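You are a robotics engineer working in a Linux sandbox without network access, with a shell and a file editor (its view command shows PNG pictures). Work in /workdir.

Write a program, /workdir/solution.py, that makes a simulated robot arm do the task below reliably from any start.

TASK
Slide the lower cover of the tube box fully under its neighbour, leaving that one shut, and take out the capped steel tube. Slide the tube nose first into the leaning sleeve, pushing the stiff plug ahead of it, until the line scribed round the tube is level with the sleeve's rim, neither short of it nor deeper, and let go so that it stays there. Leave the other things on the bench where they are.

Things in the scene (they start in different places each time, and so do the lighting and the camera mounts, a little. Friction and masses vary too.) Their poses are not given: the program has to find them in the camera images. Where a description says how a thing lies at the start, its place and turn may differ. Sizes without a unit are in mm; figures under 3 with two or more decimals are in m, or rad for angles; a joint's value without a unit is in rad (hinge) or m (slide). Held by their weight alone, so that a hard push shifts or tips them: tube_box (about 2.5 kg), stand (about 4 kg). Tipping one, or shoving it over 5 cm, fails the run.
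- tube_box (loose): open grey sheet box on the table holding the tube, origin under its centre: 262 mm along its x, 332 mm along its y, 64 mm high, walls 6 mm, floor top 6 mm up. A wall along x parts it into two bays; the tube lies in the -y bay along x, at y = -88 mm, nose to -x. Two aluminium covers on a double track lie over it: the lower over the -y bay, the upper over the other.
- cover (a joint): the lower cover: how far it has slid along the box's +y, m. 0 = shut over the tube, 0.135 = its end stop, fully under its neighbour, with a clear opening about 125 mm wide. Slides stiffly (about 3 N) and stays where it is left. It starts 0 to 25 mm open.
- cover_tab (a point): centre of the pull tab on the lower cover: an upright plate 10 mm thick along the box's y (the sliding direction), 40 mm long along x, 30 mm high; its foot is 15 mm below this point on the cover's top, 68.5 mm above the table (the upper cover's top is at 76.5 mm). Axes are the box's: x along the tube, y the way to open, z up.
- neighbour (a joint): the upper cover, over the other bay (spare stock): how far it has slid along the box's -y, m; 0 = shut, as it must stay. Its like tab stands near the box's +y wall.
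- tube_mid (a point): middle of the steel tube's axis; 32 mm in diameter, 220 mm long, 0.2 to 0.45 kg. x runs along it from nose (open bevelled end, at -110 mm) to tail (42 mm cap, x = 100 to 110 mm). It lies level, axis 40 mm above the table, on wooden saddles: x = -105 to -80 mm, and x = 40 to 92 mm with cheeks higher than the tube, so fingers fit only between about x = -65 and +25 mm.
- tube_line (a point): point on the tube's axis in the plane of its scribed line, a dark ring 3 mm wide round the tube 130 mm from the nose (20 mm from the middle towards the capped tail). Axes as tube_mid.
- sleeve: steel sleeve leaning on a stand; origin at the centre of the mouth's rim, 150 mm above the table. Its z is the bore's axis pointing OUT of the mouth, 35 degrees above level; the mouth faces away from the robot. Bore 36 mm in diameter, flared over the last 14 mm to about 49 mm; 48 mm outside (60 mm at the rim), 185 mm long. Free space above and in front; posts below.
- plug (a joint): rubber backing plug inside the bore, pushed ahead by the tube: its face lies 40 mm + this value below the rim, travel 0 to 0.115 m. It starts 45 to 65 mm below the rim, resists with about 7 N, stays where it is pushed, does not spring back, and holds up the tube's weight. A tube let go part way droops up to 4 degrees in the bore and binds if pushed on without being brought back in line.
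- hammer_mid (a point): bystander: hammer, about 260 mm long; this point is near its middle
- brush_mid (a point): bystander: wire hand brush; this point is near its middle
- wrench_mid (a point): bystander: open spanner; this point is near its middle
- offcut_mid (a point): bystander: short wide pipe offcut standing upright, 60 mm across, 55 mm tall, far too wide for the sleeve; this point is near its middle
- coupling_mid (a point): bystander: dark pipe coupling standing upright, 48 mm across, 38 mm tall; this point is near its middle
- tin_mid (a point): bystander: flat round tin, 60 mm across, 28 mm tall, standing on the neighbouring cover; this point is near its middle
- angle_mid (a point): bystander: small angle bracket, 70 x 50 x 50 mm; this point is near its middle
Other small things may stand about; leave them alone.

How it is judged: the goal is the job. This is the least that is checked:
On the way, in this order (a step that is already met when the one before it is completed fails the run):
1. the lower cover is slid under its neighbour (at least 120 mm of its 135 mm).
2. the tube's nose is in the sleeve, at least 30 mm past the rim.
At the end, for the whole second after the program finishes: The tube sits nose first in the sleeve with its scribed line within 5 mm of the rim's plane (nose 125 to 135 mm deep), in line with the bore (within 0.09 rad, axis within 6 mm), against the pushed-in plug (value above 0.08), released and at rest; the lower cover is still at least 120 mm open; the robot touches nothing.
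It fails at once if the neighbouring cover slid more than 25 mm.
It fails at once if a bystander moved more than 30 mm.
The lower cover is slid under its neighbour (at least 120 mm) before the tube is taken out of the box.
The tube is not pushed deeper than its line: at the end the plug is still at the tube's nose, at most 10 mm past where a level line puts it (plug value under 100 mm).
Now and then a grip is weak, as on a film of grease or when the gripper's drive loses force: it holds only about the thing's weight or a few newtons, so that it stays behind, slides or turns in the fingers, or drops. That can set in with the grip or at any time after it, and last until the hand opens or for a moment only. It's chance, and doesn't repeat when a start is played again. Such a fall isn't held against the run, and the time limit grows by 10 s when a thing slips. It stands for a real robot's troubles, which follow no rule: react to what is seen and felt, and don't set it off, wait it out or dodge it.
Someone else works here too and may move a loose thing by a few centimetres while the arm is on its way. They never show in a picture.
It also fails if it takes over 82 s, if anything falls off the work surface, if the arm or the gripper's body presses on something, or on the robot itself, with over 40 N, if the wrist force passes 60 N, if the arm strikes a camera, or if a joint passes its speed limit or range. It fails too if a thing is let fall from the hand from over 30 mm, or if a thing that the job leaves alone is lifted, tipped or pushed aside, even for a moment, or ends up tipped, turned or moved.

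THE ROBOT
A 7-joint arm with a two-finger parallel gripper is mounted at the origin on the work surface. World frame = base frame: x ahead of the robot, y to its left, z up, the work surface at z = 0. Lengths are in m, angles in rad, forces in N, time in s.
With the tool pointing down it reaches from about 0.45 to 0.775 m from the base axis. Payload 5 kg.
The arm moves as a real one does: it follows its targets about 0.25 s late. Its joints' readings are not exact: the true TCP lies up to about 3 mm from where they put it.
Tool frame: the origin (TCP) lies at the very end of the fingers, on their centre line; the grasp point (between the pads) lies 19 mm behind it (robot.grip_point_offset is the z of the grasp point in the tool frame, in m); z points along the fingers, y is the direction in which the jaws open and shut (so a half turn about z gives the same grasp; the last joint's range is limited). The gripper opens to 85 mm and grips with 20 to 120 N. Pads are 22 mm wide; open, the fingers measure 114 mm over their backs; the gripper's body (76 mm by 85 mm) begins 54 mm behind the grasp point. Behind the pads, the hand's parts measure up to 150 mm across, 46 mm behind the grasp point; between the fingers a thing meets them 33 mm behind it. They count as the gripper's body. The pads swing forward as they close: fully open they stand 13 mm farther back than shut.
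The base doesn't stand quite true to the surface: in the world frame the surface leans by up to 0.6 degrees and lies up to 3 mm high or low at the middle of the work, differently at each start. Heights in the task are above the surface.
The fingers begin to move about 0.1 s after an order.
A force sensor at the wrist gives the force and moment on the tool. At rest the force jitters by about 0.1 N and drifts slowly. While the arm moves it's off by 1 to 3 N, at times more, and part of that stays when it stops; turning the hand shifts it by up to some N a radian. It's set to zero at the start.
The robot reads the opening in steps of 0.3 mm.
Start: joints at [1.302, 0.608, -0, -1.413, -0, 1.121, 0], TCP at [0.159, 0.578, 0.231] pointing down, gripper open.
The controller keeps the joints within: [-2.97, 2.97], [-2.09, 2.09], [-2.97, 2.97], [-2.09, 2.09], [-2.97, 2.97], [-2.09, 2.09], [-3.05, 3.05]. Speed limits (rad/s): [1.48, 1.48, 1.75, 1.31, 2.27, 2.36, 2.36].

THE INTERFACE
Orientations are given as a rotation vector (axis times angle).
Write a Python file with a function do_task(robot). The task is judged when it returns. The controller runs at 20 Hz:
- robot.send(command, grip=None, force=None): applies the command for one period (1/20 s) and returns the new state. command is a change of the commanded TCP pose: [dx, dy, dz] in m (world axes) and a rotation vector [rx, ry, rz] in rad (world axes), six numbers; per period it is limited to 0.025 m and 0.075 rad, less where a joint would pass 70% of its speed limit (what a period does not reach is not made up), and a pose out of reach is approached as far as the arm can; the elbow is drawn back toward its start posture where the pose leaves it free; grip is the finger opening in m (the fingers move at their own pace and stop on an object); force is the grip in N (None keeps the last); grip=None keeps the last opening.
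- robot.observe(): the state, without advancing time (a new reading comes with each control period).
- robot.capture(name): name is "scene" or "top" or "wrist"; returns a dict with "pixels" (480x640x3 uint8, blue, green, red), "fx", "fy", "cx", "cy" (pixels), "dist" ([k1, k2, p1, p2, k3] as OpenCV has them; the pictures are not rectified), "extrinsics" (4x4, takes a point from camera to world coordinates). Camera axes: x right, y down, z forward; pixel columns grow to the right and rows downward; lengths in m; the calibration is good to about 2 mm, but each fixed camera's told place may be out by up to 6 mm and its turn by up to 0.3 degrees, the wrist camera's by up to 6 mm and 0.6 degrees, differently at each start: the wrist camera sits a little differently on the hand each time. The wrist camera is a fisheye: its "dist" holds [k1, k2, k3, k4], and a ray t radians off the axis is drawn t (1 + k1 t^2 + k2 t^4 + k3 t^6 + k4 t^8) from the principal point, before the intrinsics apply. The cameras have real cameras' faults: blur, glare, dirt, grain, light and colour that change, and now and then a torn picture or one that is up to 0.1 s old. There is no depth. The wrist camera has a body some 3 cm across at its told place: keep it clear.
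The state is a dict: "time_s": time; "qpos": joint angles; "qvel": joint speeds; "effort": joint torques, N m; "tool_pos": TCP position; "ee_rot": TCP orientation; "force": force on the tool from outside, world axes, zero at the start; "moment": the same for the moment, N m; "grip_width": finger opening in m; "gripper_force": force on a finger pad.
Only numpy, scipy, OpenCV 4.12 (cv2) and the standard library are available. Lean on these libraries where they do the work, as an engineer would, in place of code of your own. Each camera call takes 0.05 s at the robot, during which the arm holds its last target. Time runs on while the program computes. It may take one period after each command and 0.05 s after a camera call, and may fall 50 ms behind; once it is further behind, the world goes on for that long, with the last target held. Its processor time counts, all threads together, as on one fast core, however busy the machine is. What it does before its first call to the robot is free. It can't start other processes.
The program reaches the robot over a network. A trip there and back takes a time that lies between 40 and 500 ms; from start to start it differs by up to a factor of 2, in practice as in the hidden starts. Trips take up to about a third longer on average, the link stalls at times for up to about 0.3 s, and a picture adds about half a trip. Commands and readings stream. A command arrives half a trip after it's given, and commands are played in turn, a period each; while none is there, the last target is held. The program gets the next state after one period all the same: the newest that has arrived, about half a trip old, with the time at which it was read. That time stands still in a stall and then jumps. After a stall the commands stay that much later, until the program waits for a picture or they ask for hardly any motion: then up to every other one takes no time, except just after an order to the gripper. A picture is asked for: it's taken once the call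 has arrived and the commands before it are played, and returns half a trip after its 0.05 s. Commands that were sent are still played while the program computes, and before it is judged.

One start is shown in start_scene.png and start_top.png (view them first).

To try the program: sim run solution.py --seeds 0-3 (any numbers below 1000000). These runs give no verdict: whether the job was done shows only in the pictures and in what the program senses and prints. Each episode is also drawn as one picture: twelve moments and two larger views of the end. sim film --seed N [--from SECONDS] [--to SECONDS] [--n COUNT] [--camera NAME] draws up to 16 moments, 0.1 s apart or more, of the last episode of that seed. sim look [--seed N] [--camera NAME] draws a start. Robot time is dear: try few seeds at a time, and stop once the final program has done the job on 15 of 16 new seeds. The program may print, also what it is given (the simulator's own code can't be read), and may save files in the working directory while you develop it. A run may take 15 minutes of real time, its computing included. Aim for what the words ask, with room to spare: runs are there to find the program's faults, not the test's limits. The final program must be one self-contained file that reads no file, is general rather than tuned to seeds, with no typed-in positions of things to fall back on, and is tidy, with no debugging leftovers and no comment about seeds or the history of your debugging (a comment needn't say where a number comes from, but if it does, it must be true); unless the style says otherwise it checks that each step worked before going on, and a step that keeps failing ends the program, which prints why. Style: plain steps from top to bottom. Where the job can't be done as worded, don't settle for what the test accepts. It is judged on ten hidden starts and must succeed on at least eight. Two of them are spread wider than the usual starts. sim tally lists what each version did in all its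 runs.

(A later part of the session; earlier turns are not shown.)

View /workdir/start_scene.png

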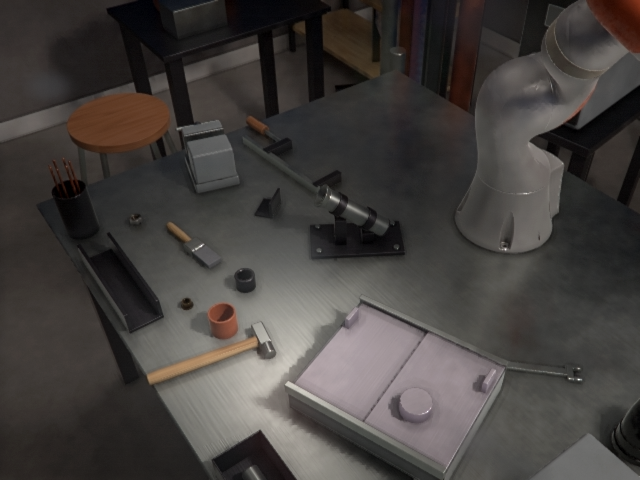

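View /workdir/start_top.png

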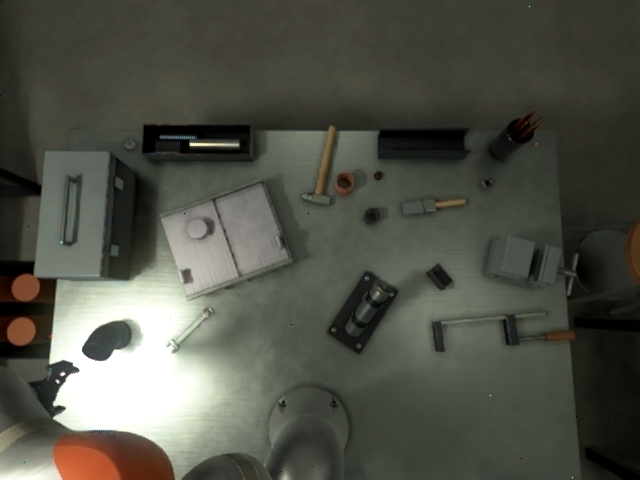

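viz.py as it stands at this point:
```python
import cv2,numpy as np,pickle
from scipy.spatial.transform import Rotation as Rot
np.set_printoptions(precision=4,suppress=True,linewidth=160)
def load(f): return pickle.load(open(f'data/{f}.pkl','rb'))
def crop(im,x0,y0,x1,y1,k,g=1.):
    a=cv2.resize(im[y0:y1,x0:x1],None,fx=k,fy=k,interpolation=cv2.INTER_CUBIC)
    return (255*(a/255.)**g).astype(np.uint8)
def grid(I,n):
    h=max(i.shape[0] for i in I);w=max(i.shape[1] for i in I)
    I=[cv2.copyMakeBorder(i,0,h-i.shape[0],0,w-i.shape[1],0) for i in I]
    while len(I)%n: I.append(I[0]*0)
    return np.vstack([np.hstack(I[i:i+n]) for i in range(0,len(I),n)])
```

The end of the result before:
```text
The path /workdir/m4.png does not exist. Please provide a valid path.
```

```bash
cd /workdir; cat > vis.py <<'E'
import cv2
import numpy as np
from scipy.spatial.transform import Rotation as Rot

cv2.setNumThreads(1)
MM = 1e-3
DEG = np.pi / 180


# ---------------------------------------------------------------- frames

def frame(pos=(0, 0, 0), rotvec=(0, 0, 0)):
    T = np.eye(4)
    T[:3, :3] = cv2.Rodrigues(np.array(rotvec, float))[0]
    T[:3, 3] = pos
    return T


def shift(x=0, y=0, z=0):
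    """A translation given in millimetres."""
    return frame(np.array([x, y, z]) * MM)


def turn(axis, angle):
    return frame(rotvec=np.eye(3)["xyz".index(axis)] * angle)


def apply(T, points):
    return np.asarray(points) @ T[:3, :3].T + T[:3, 3]


def rotvec_of(T):
    return Rot.from_matrix(T[:3, :3]).as_rotvec()


def yaw_of(T):
    return np.arctan2(T[1, 0], T[0, 0])


inv = np.linalg.inv
norm = np.linalg.norm


# ---------------------------------------------------------------- edge models
# An edge model is an array with one row per sample: point (3), tangent (3),
# polarity and weight. Polarity +1 means brighter on the left of the tangent as
# the camera sees it, -1 darker, 0 either. Weight 0 means hidden. Models are
# written in millimetres and returned in metres.

def rows(points, tangents, polarity, weight):
    n = len(points)
    return np.column_stack([points * MM, np.broadcast_to(tangents, (n, 3)),
                            np.broadcast_to(polarity, n), np.broadcast_to(weight, n)])


def line(a, b, n, polarity=0, weight=1.0):
    a, b = np.array(a, float), np.array(b, float)
    along = (np.arange(n)[:, None] + 0.5) / n
    return rows(a + along * (b - a), (b - a) / norm(b - a), polarity, weight)


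def ring(eye, x, radius, n, polarity=0, face=0):
    """A circle round the x axis: the part on the eye's side, or all of it if
    it bounds a face (looking along face * x) that the eye can see."""
    a = (np.arange(n) + 0.5) * 2 * np.pi / n
    out = np.column_stack([0 * a, np.cos(a), np.sin(a)])
    points = out * radius + [x, 0, 0]
    sight = eye / MM - points
    seen = (out * sight).sum(1) > 0.15 * norm(sight, axis=1)
    seen |= face * sight[:, 0] > 0
    return rows(points, np.cross([1, 0, 0], out), polarity, seen)


def flanks(eye, x0, x1, radius, n):
    """The two outlines of a cylinder round the x axis."""
    middle = np.arctan2(eye[2], eye[1])
    half = np.arccos(min(radius * MM / np.hypot(eye[1], eye[2]), 1))
    sides = [radius * np.array([np.cos(a), np.sin(a)]) for a in (middle - half, middle + half)]
    return np.vstack([line((x0, *s), (x1, *s), n) for s in sides])


def placed(T, edges):
    return np.column_stack([apply(T, edges[:, :3]), edges[:, 3:6] @ T[:3, :3].T, edges[:, 6:]])


def behind(edges, eye, a, b, radius):
    """Hide the samples whose line of sight passes a rod from a to b (metres)."""
    rod = np.linspace(a, b, int(2 * norm(np.subtract(b, a)) / radius) + 2) - eye
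    sight = edges[:, :3] - eye
    reach = norm(sight, axis=1, keepdims=True)
    along = np.clip(sight / reach @ rod.T, 0, reach)
    edges[((rod ** 2).sum(1) - 2 * along * (sight / reach @ rod.T) + along ** 2 < radius ** 2).any(1), 7] = 0
    return edges


def pad_setback(opening):
    """How far the fingertips stand behind the TCP at this opening, both in mm."""
    return 57.2 - np.sqrt(57.5 ** 2 - (opening / 2 - 5.7) ** 2)


# ---------------------------------------------------------------- pictures

class View:
    """One picture with its camera, and the rods that block its sight."""

    def __init__(self, shot, pose, rods=()):
        self.shot, self.pose, self.rods = shot, pose, list(rods)
        self.eye = pose[:3, 3]
        self.fisheye = len(shot["dist"]) == 4
        grey = cv2.cvtColor(shot["pixels"], cv2.COLOR_BGR2GRAY)
        median = cv2.medianBlur(grey, 3)
        grey = np.where(cv2.absdiff(grey, median) > 70, median, grey)
        self.image = cv2.GaussianBlur(np.log(grey.astype(np.float32) + 25), (0, 0), 0.7)

    def project(self, points):
        c = (points - self.eye) @ self.pose[:3, :3]
        k = self.shot["dist"]
        r = np.hypot(c[..., 0], c[..., 1]) + 1e-12
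        if self.fisheye:
            t = np.arctan2(r, c[..., 2])
            bent = t * np.polyval([*k[::-1], 1], t * t)
        else:
            t = r / np.maximum(c[..., 2], 1e-3)
            bent = t * np.polyval([k[4], k[1], k[0], 1], t * t)
        return (c[..., :2] * (bent / r)[..., None] * [self.shot["fx"], self.shot["fy"]]
                + [self.shot["cx"], self.shot["cy"]])

    def sample(self, pixels):
        return cv2.remap(self.image, pixels.astype(np.float32), None, cv2.INTER_CUBIC,
                         borderMode=cv2.BORDER_REPLICATE)

    def visible(self, edges):
        """Weights of world-frame samples, zero where this view cannot see them."""
        edges = edges.copy()
        for rod in self.rods:
            behind(edges, self.eye, *rod)
        u, v = self.project(edges[:, :3]).T
        return edges[:, 7] * (u > 8) * (u < 632) * (v > 8) * (v < (350 if self.fisheye else 472))

    def match(self, edges, spread):
        """For each sample, the best image edge across it within about `spread`
        pixels: its place, the unit normal, and its strength from 0 to 1."""
        at = self.project(edges[:, :3])
        along = self.project(edges[:, :3] + edges[:, 3:6] * MM) - at
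        along /= norm(along, axis=1, keepdims=True) + 1e-12
        left = along[:, ::-1] * [1, -1]
        steps = np.arange(-round(5 * spread) - 2, round(5 * spread) + 3) * 0.5
        across = at[:, None] + steps[:, None] * left[:, None]
        profile = np.mean([self.sample(across + k * along[:, None]) for k in (-1.5, 0, 1.5)], axis=0)
        slope = np.gradient(profile, 0.5, axis=1)
        polarity = edges[:, 6:7]
        slope = np.where(polarity == 0, abs(slope), np.maximum(slope * polarity, 0))
        before, here, after = slope[:, :-2], slope[:, 1:-1], slope[:, 2:]
        strength = here ** 2 / (here ** 2 + 0.04 ** 2) * (here >= before) * (here > after)
        offset = steps[1:-1] + 0.25 * (before - after) / np.minimum(before - 2 * here + after, -1e-9)
        merit = strength * here ** 0.5 * np.exp(-0.5 * (steps[1:-1] / spread) ** 2)
        best = np.arange(len(at)), merit.argmax(1)
        strength = strength[best]
        return at + np.where(strength > 0, offset[best], 0)[:, None] * left, left, strength


def fit(views, edges_of, prior, spreads=(5, 3, 2, 1.5, 1, 1)):
    """Fit parameters x, each zero at first with standard deviation `prior`, so
    that the world-frame samples edges_of(x, view) lie on the pictures' edges.
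    Returns x and the share of the visible samples that found an edge there."""
    prior = np.array(prior, float)
    x = np.zeros(len(prior))
    for spread in spreads:
        A, b = [np.eye(len(x))], [-x / prior]
        for view in views:
            edges = edges_of(x, view)
            target, normal, strength = view.match(edges, spread)

            def miss(e):
                return ((target - view.project(e[:, :3])) * normal).sum(1)

            r = miss(edges)
            J = np.column_stack([(r - miss(edges_of(x + d, view))) / 0.01 for d in np.diag(prior * 0.01)])
            w = np.sqrt(view.visible(edges) * strength / (1 + (r / (0.6 * spread)) ** 2)) / spread
            A.append(J * w[:, None])
            b.append(r * w)
        x = x + prior * np.linalg.lstsq(np.vstack(A), np.concatenate(b), rcond=None)[0]
    found = total = 0
    for view in views:
        edges = edges_of(x, view)
        target, _, strength = view.match(edges, 1)
        weight = view.visible(edges)
        found += (weight * strength * np.exp(-0.5 * norm(target - view.project(edges[:, :3]), axis=1) ** 2)).sum()
        total += weight.sum()
    return x, found / max(total, 20)
E
cat > dv.py <<'E'
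from viz import *; from vis import *
def tool(st): return frame(st['tool_pos'],st['ee_rot'])
def draw(view,edges,k=4,box=None,g=.7,pad=25):
    uv=view.project(edges[:,:3]);w=view.visible(edges)
    if box is None:
        q=uv[w>0] if (w>0).any() else np.array([[0,0],[640,480]]);box=(max(int(q[:,0].min())-pad,0),max(int(q[:,1].min())-pad,0),min(int(q[:,0].max())+pad,640),min(int(q[:,1].max())+pad,480))
    if k>20: k=k/max(box[2]-box[0],box[3]-box[1])
    im=crop(view.shot['pixels'],*box,k,g)
    for p,ww,s in zip(uv,w,edges[:,6]):
        if ww>0: cv2.circle(im,tuple((((p-box[:2]+.5)*k-.5)*8).astype(int).tolist()),12,(0,0,255) if s==0 else (0,200,0),-1,cv2.LINE_AA,3)
    return im
def rect(v,T,xs,ys):
    X,Y=np.meshgrid(xs,ys,indexing='ij');uv=v.project(apply(T,np.dstack([X,Y,0*X])*MM)).astype(np.float32)
    return cv2.remap(v.shot['pixels'],uv,None,cv2.INTER_CUBIC)
E
cat > t3.py <<'E'
from dv import *
def pads(opening,q=np.zeros(6)):
    w=opening/2+q[5];t=-pad_setback(opening);E=[]
    for s in (1,-1):
        # s=+1 is on the right of the picture
        E+=[line((-11,s*w,t-3),(-11,s*w,t-22),6,-s*-1),line((-8,s*w,t+q[4]),(8,s*w,t+q[4]),8,s),
            line((11,s*(w+1.3+q[0]),t-3),(11,s*(w+1.3+q[0]),t-30),8,s),
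            line((11,s*(w+6.7+q[1]),t-14),(11,s*(w+6.7+q[1]),t-28),4,-s),
            line((11,s*(w+2.5),t+q[3]),(11,s*(w+5.5),t+q[3]),3,0),
            line((11,s*(w+2.5),t-34+q[2]),(11,s*(w+5.5),t-34+q[2]),3,s)]
    return np.vstack(E)
if __name__=='__main__':
  out=[]
  for f in ('p1_1','p1_2','p2_3','p2_4'):
    a,_=load(f);a=[c for c in a if c['name']=='wrist'];M=inv(tool(a[0]['state']))@a[0]['extrinsics']
    V=[View(c,M) for c in a if c['state']['grip_width']>.08]
    best=None
    for dx in (-6,-2,2,6):
      for dy in (-6,-2,2,6):
        x,s=fit(V[:1],lambda x,v:placed(frame(x[:3]*MM+[dx*MM,dy*MM,0]),pads(85.3)),[4,4,4])
        if best is None or s>best[0]: best=s,x+[dx,dy,0]
    print(f,best)
    C=lambda x:M@frame(rotvec=x[3:6]*DEG)@inv(M)@frame((x[:3]+best[1])*MM)
    V=[View(c,M) for c in a if c['state']['grip_width']>.045]
    ef=lambda x,v:placed(C(x),pads(v.shot['state']['grip_width']/MM,x[6:]))
    x,s=fit(V,ef,[4,4,4,.3,.3,.3,1,1,1,1,.01,.01],(2,1.5,1,1,1,1));print('cam offset',-(x[:3]+best[1]),x[3:],s)
    out.append(draw(V[0],ef(x,V[0]),6,(220,270,480,350)))
  cv2.imwrite('m.png',grid(out,1))
E
python3 t3.py
```

View /workdir/m.png

```text
p1_1 (np.float64(0.6030561349795609), array([-3.2754,  2.4918, -3.1475]))
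cam offset [ 4.2228 -3.4468  3.9424] [-0.0146 -0.4834 -0.3983  0.4107  0.4475 -1.9442 -1.7632  0.0004 -0.0005] 0.7608899093208928
p1_2 (np.float64(0.6439205956212803), array([-2.7457, -3.3975, -5.1276]))
cam offset [3.7258 2.9316 2.9412] [-0.0366 -0.2435 -0.1955  0.71    0.7284 -1.2646 -1.0312  0.0002 -0.0006] 0.6960516898984992
p2_3 (np.float64(0.6090831800068506), array([-0.0861,  0.6251, -3.9883]))
cam offset [ 0.88   -1.9566  4.26  ] [-0.0298 -0.506  -0.1902  0.6415  0.7026 -2.0295 -1.5153  0.0004 -0.0007] 0.7437250222010714
p2_4 (np.float64(0.6211636151657653), array([-5.3843,  1.1657, -2.084 ]))
cam offset [ 5.9075 -1.8698  1.2874] [ 0.0011 -0.1206  0.2036  0.6399  0.697  -1.7839 -1.2643  0.0003 -0.0006] 0.725430817567986
```

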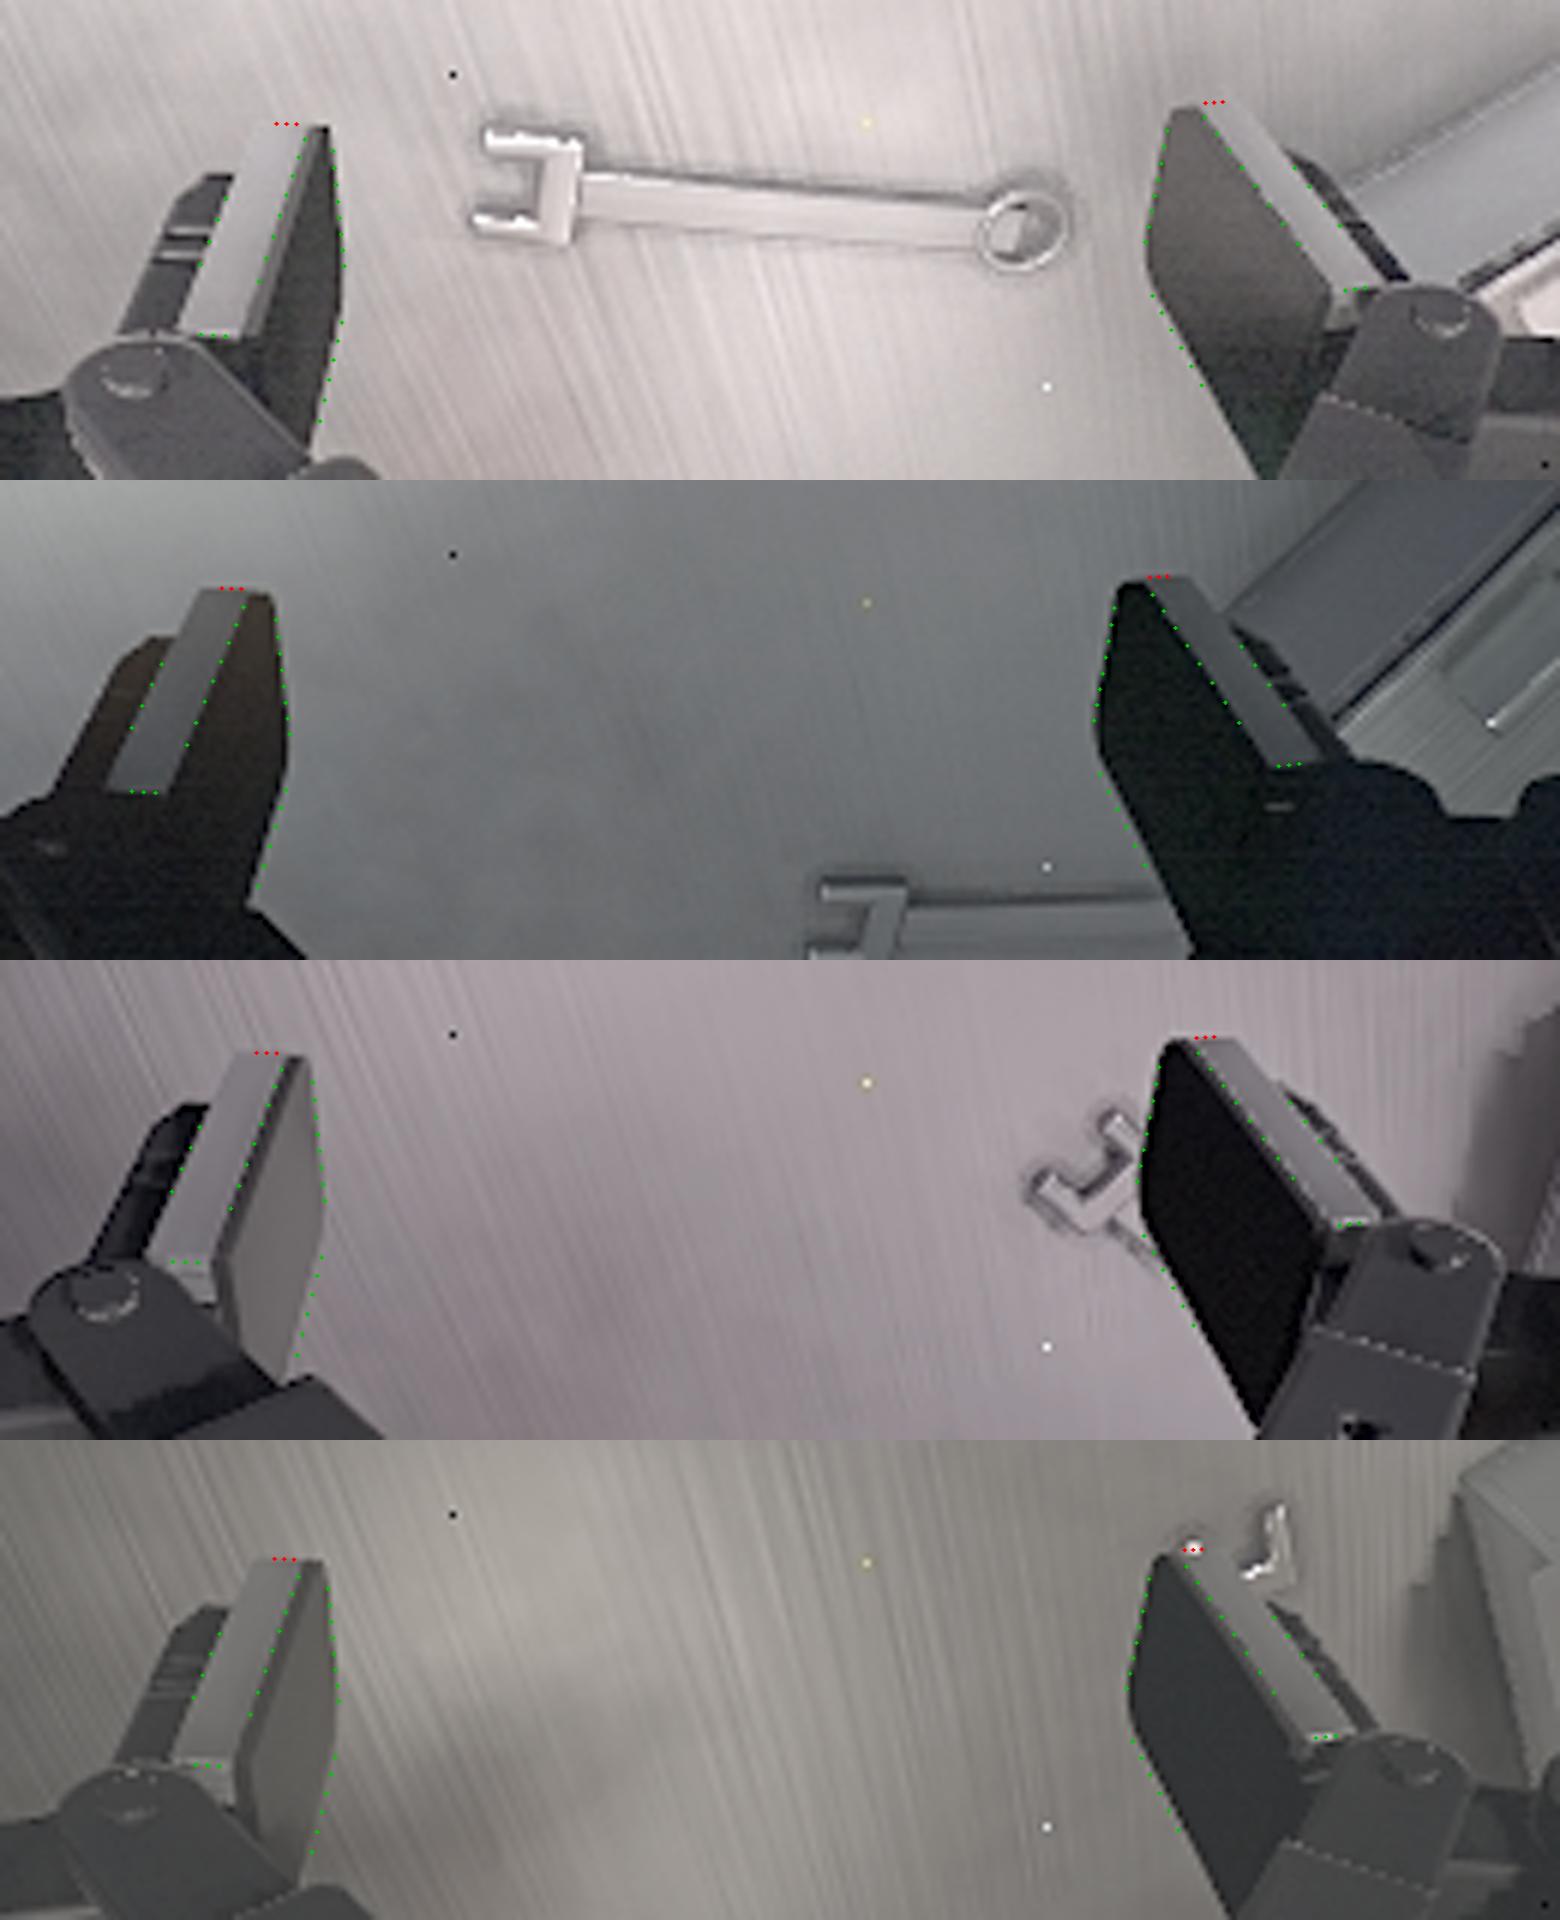

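```bash
cd /workdir; python3 - <<'E'
s=open('vis.py').read()
s=s.replace("cv2.GaussianBlur(np.log(grey.astype(np.float32) + 25), (0, 0), 0.7)","cv2.GaussianBlur(grey.astype(np.float32) + 25, (0, 0), 0.7)")
s=s.replace("slope = np.gradient(profile, 0.5, axis=1)","slope = np.gradient(profile, 0.5, axis=1) / profile.mean(1, keepdims=True)")
open('vis.py','w').write(s)
E
python3 t3.py
cat > t4.py <<'E'
from dv import *
from scipy.optimize import least_squares
OFF={'p2_3':[.9,-2,3.8],'p2_4':[5.9,-1.9,1.0]}
def views(f):
    a,_=load(f);a=a[2:];M=inv(tool(a[0]['state']))@a[0]['extrinsics']
    return [View(c,c['extrinsics']@inv(M)@shift(*OFF[f])@M) for c in a]
def tri(V,obs):
    r=least_squares(lambda p:np.concatenate([V[i].project(p*MM)-uv for i,uv in obs.items()]),[500,0,30]);return r.x,r.fun.std()
if __name__=='__main__':
  V=views('p2_3')
  B=[tri(V,o) for o in ({4:(301,168),5:(275,188),6:(329,110),7:(379,208),8:(343,178)},{5:(333,180),6:(401,104),7:(438,207)},{4:(421,201),6:(341,228),8:(230,217)},{4:(434,145),8:(246,268)},{5:(364,211),6:(392,152),7:(389,245)})]
  for b in B: print(b)
  d=B[0][0]-B[2][0]+B[1][0]-B[3][0];yaw=np.arctan2(d[1],d[0]);T=shift(*B[4][0][:2],0)@turn('z',yaw);print(yaw,[apply(inv(T),b[0]*MM)/MM for b in B])
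  def g(im,xs,ys):
    im=(255*(im/255)**.6).astype(np.uint8)
    for i,x in enumerate(xs):
        if abs(x/20-round(x/20))<1e-6: cv2.line(im,(0,i),(12,i),(0,0,255));cv2.putText(im,str(int(x)),(14,i+4),0,.4,(0,255,255))
    for i,x in enumerate(ys):
        if abs(x/20-round(x/20))<1e-6: cv2.line(im,(i,0),(i,12),(0,0,255));cv2.putText(im,str(int(x)),(i-10,24),0,.4,(0,255,255))
    return im
  xs=np.arange(60,-220,-1/3);ys=np.arange(80,-80,-1/3)
  o=[g(rect(V[i],T@shift(z=12),xs,ys),xs,ys) for i in (4,8)]
  S=T@shift(z=150)@turn('y',-35*DEG)
  for i in (4,8):
    e=apply(inv(S),V[i].eye);o.append(g(rect(V[i],S@turn('x',np.arctan2(-e[1],e[2])),xs,ys),xs,ys))
  cv2.imwrite('m1.png',grid(o,4))
  V=views('p2_4')
  B=[tri(V,o) for o in ({1:(449,121),2:(274,52)},{1:(262,247),2:(333,273),3:(382,326)},{1:(170,137),2:(203,305)},{2:(413,30),3:(172,176),1:(505,234)})]
  for b in B: print(b)
  d=B[0][0]-B[1][0];yaw=np.arctan2(d[1],d[0]);T=shift(*(B[0][0]+B[1][0])[:2]/2,0)@turn('z',yaw);print(yaw,[apply(inv(T),b[0]*MM)/MM for b in B])
  xs=np.arange(160,-160,-.4);ys=np.arange(190,-190,-.4)
  cv2.imwrite('m2.png',grid([g(rect(V[i],T@shift(z=76),xs,ys),xs,ys) for i in (1,2,3,4)],2))
E
python3 t4.py
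```

View /workdir/m1.png

View /workdir/m2.png

```text
p1_1 (np.float64(0.6056710209379594), array([-3.2755,  2.4863, -3.0868]))
cam offset [ 4.331  -3.4638  3.8322] [-0.0175 -0.4866 -0.4082  0.5005  0.4922 -1.8887 -1.6442  0.0003 -0.0006] 0.7614294551655372
p1_2 (np.float64(0.6377010680098648), array([-2.7916, -3.4027, -5.002 ]))
cam offset [3.7819 2.9164 2.8417] [-0.0375 -0.2493 -0.2054  0.7642  0.7542 -1.2592 -0.9978  0.0002 -0.0006] 0.6971191727954159
p2_3 (np.float64(0.6173098509199954), array([ 0.063 ,  0.6686, -3.834 ]))
cam offset [ 0.8877 -2.0769  4.1593] [-0.0348 -0.5448 -0.1826  0.7215  0.7078 -2.0781 -1.5271  0.0004 -0.0008] 0.7580027247716182
p2_4 (np.float64(0.624157252889609), array([-5.2518,  1.2023, -2.1004]))
cam offset [ 5.9623 -1.8624  1.2298] [ 0.002  -0.1196  0.1861  0.6929  0.7144 -1.7887 -1.1956  0.0003 -0.0007] 0.727237090141805
(array([ 545.5081, -206.9006,   -0.3938]), np.float64(1.4374340482789538))
(array([ 532.3051, -296.0665,   14.7038]), np.float64(1.052413376029071))
(array([ 368.3256, -177.7636,   25.4036]), np.float64(1.0469410292903512))
(array([ 332.0395, -270.9649,  -14.0858]), np.float64(1.1845901762787587))
(array([ 522.5308, -249.1302,  140.9377]), np.float64(0.9051001651164209))
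-0.14272127617076044 [array([16.737 , 45.0685, -0.3938]), array([ 16.351 , -45.0687,  14.7038]), array([-162.7883,   48.7073,   25.4036]), array([-185.4488,  -48.7076,  -14.0858]), array([  0.    ,   0.    , 140.9377])]
(array([672.0491, 304.369 ,  66.3787]), np.float64(0.24410994388205762))
(array([422.7213, 241.3412,  71.9644]), np.float64(1.7983917993242973))
(array([381.6525, 398.3007,  86.3206]), np.float64(0.4900009553642106))
(array([713.0697, 151.0148,  78.3225]), np.float64(1.6972855174885797))
0.24760340631234212 [array([128.5854,  -0.    ,  66.3787]), array([-128.5854,   -0.    ,   71.9644]), array([-129.9339,  162.2378,   86.3206]), array([ 130.7708, -158.7306,   78.3225])]
```

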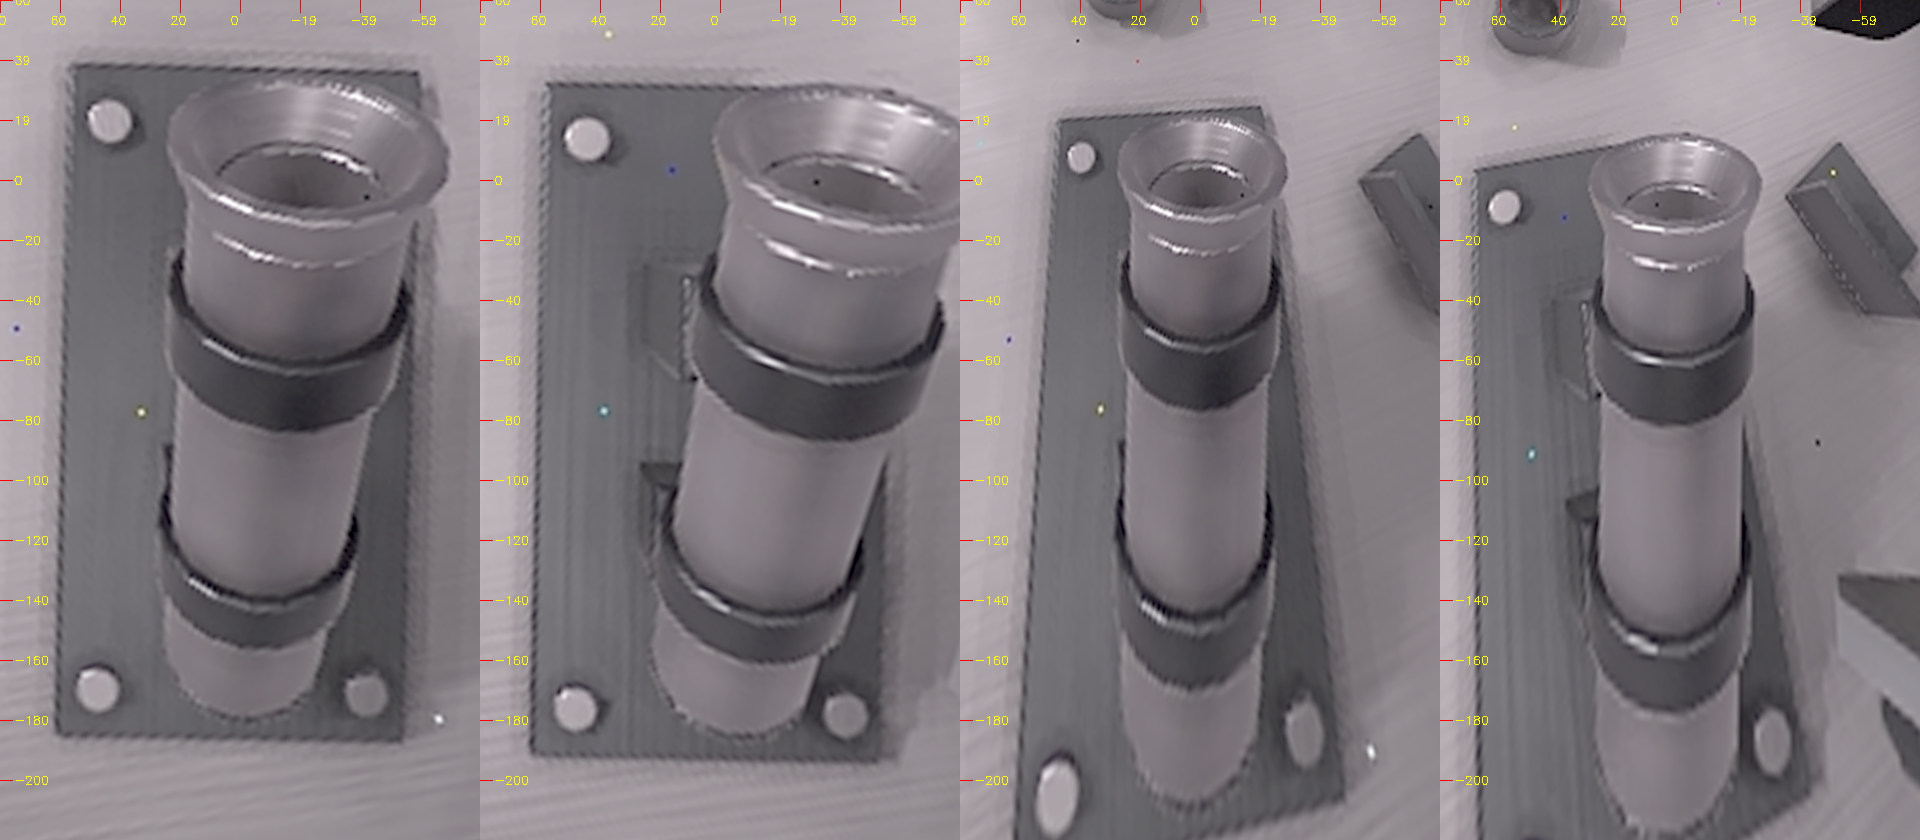

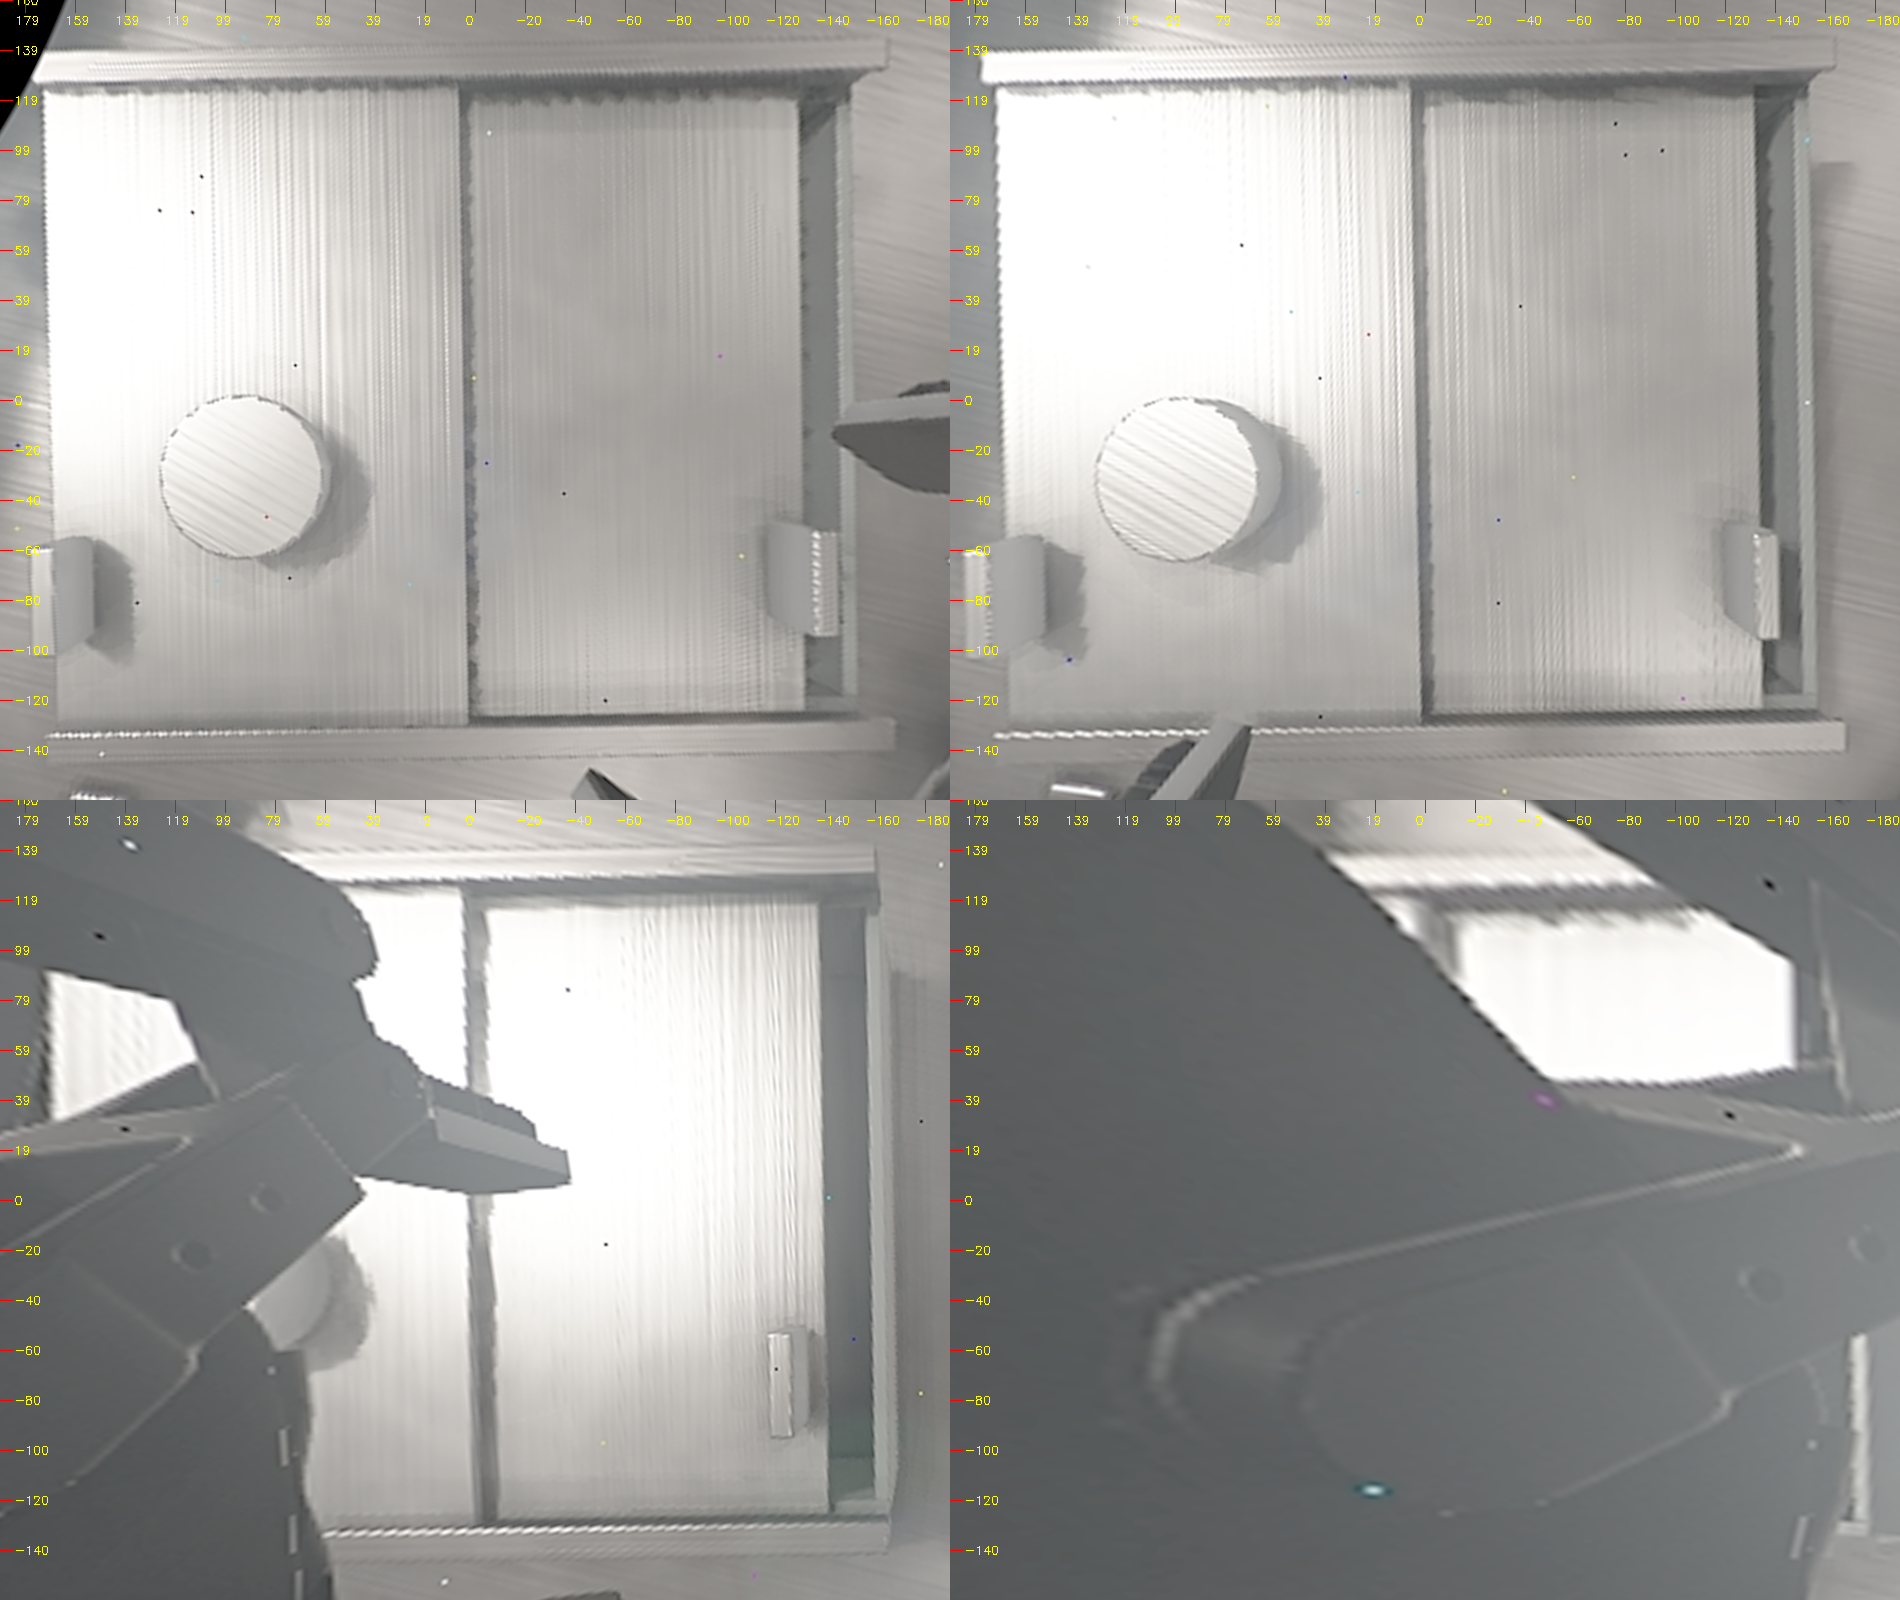

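```bash
cd /workdir; cat > kin.py <<'E'
from vis import *
def fk(q):
    T=shift(z=360)@turn('z',q[0])@turn('y',q[1])@turn('z',q[2])@shift(z=420)@turn('y',-q[3])@turn('z',q[4])@shift(z=400)@turn('y',q[5])@turn('z',q[6])@shift(z=299.4)@turn('z',np.pi)
    return T
E
cat > t5.py <<'E'
from dv import *; from kin import fk
import pickle
G0=dict(px0=-188,px1=36,py=57,pz=12,bx0=-171,bx1=17,by=44,bz=17,br=7,b1=-42,b1b=-60,b2=-128,b2b=-146,rb=28,rr=30,rx=0,bore=-14,
 zr=80,xo=139,xi=128,yr=166,ys=-2,yu=166,xt=-72,ty=12,nty=152,
 p0=2,p1=7.4,p2=-35.8,p3=-1.3,p4=0,p5=0,px=11)
SG=np.array([3,3,2,2,3,3,2,2,1,5,5,8,8,1,.7,.01,1, 2,2,2,2,3,3,3,3,3, .5,.5,1,1,1,.3,.01])
def pads(opening,g):
    w=opening/2+g['p5'];t=-pad_setback(opening)+g['p4'];E=[];X=g['px']
    for s in (1,-1):
        E+=[line((-X,s*w,t-3),(-X,s*w,t-22),6,s),line((-8,s*w,t),(8,s*w,t),8,s),
            line((X,s*(w+g['p0']),t-3),(X,s*(w+g['p0']),t-30),8,s),
            line((X,s*(w+g['p1']),t-14),(X,s*(w+g['p1']),t-28),4,-s),
            line((X,s*(w+2.5),t+g['p3']),(X,s*(w+5.5),t+g['p3']),3,0),
            line((X,s*(w+2.5),t+g['p2']),(X,s*(w+5.5),t+g['p2']),3,s)]
    return np.vstack(E)
SL=shift(z=150)@turn('y',-35*DEG)
def stand(eye,g):
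    c=[(g['px0'],-g['py']),(g['px1'],-g['py']),(g['px1'],g['py']),(g['px0'],g['py'])];E=[]
    for i in range(4):
        a,b=np.array(c[i]),np.array(c[(i+1)%4]);d=b-a;near=np.dot([d[1],-d[0]],eye[:2]/MM-a)>0
        E.append(line((*a,g['pz']),(*b,g['pz']),16 if i%2==0 else 10,0 if near else -1,0 if near else 1))
        E.append(line((*a,0),(*b,0),16 if i%2==0 else 10,-1,near*.5))
    for x in (g['bx0'],g['bx1']):
        for y in (g['by'],-g['by']):
            T=shift(x,y,g['bz'])@turn('y',-90*DEG);E.append(placed(T,ring(apply(inv(T),eye),0,g['br'],8,1,1)))
    E=behind(np.vstack(E),eye,apply(SL,[0,0,0]),apply(SL,[-.175,0,0]),.033)
    e=apply(inv(SL),eye)
    S=[ring(e,g['rx'],g['rr'],32,0,1),ring(e,g['b1'],24,24,1),ring(e,g['b1b'],g['rb'],24,-1),ring(e,g['b2'],24,24,1),ring(e,g['b2b'],g['rb'],24,-1),ring(e,-185,24,24),
       flanks(e,-18,-38,24,3),flanks(e,-68,-122,24,6),flanks(e,-155,-180,24,3)]
    return np.vstack([E,placed(SL,np.vstack(S))])
def box(eye,g,c):
    E=[];zr=g['zr'];yr=g['yr']
    for s in (1,-1):
        E+=[line((s*g['xo'],-yr,zr),(s*g['xo'],yr,zr),24),line((s*g['xi'],-yr,zr),(s*g['xi'],yr,zr),24),
            line((s*g['xi'],-yr,zr),(s*g['xo'],-yr,zr),2),line((s*g['xi'],yr,zr),(s*g['xo'],yr,zr),2)]
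    E+=[line((-120,g['ys'],76.5),(120,g['ys'],76.5),24,1),line((-40,g['yu'],76.5),(120,g['yu'],76.5),16),line((-120,-166,64),(120,-166,64),20),line((-40,-160,64),(120,-160,64),14,0,c>12),
        line((-40,-163+c,68.5),(120,-163+c,68.5),16,1),line((-120,-166,0),(120,-166,0),16,0,eye[1]<-.2),line((131,-160,0),(131,160,0),16,0,eye[0]>.2)]
    for y in (-163+c+g['ty'],g['nty']):
        x=g['xt']
        for s in(1,-1): E+=[line((x-20,y+5*s,98.5),(x+20,y+5*s,98.5),6),line((x+20*s,y-5,98.5),(x+20*s,y+5,98.5),2)]
    return np.vstack(E)
def hand_rods(H,o):
    w=o/2*1e3;t=-pad_setback(o*1e3);R=[]
    for s in(1,-1):
        for a,b,r in(((0,s*(w+7),t-3),(0,s*(w+7),t-40),15),((12,s*(w+7),t-47),(15,s*13,-95),13),((8,s*(w+25),t-47),(8,s*65,-90),15),((8,s*(w+7),t-47),(8,s*(w+25),t-47),13)):
            R.append((apply(H,np.array(a)*MM),apply(H,np.array(b)*MM),r*MM))
    return R
OFF={'p1_1':[4.3,-3.4,3.8],'p1_2':[3.8,2.9,2.8],'p2_3':[.9,-2,3.8],'p2_4':[5.9,-1.9,1.0]}
def views(f):
    a,_=load(f);a=a[2:];M=inv(tool(a[0]['state']))@a[0]['extrinsics'];V=[]
    for c in a:
        H=c['extrinsics']@inv(M);v=View(c,H@shift(*OFF[f])@M,hand_rods(H,c['state']['grip_width']));v.H=H;v.M=M;V.append(v)
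    return V
def P6(x): return frame(x[:3]*MM,x[3:6]*DEG)
def grab(V,model,x0,y0,yaw0,R=20,Y=6):
    best=(0,)
    for dx in np.arange(-R,R+1,10):
      for dy in np.arange(-R,R+1,10):
       for da in np.arange(-Y,Y+1,4):
        T=shift(x0+dx,y0+dy)@turn('z',(yaw0+da)*DEG)
        x,s=fit(V,lambda x,v:placed(T@P6(x),model(apply(inv(T),v.eye))),[8,8,2,.01,.01,3],(5,3,1.5))
        if s>best[0]: best=s,T@P6(x)
    return best
if __name__=='__main__':
    a,_=load('p2_3');print(inv(fk(a[6]['state']['qpos']))@tool(a[6]['state']))
    init={}
    for f,bi,si,b0,s0,c in (('p2_3',[2,3],[4,5,6,7,8],(560,300,-15),(522,-249,-8),3),('p2_4',[1,2,3],[4,5,6,7,8],(547,273,14),(470,-120,-16),21),('p1_1',[1,2],[2,3,4],(500,270,11),(457,-178,-32),15),('p1_2',[1,2],[2,3,4],(530,300,29),(540,-255,-24),5)):
        V=views(f);b=grab([V[i] for i in bi[:2]],lambda e:box(e,G0,c),*b0);s=grab([V[i] for i in si[-2:]],lambda e:stand(e,G0),*s0)
        print(f,b[0],b[1][:3,3],yaw_of(b[1])/DEG,s[0],s[1][:3,3],yaw_of(s[1])/DEG);init[f]=(bi,si,b[1],s[1],c)
    pickle.dump(init,open('data/init.pk','wb'))
    o=[]
    for f,(bi,si,B,S,c) in init.items():
        V=views(f);v=V[bi[1]];o.append(draw(v,placed(B,box(apply(inv(B),v.eye),G0,c)),470));v=V[si[-1]];o.append(draw(v,placed(S,stand(apply(inv(S),v.eye),G0)),470))
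    cv2.imwrite('m.png',grid(o,4))
E
time python3 t5.py
```

View /workdir/m.png

```text
[[ 1.  0. -0. -0.]
 [-0.  1.  0.  0.]
 [ 0. -0.  1.  0.]
 [ 0.  0.  0.  1.]]
p2_3 0.3559252402899491 [ 0.5604  0.3099 -0.0013] -13.506446365792186 0.49779802408831736 [ 0.5238 -0.2486 -0.0022] -9.02077200028336
p2_4 0.607020318702803 [ 0.5457  0.2772 -0.0002] 15.159848816870547 0.5086551931902055 [ 0.4603 -0.1003 -0.0008] -19.52081528290334
p1_1 0.2935530553932195 [0.4805 0.2448 0.0004] 12.490930645356878 0.5206195505531108 [ 0.4647 -0.1875 -0.0011] -34.43665933938685
p1_2 0.30881714692255313 [ 0.5045  0.2792 -0.0016] 30.168046420162497 0.5420538809248724 [ 0.5577 -0.2759 -0.0021] -24.081989714159366

real	1m0.065s
user	1m0.435s
sys	0m0.144s
```

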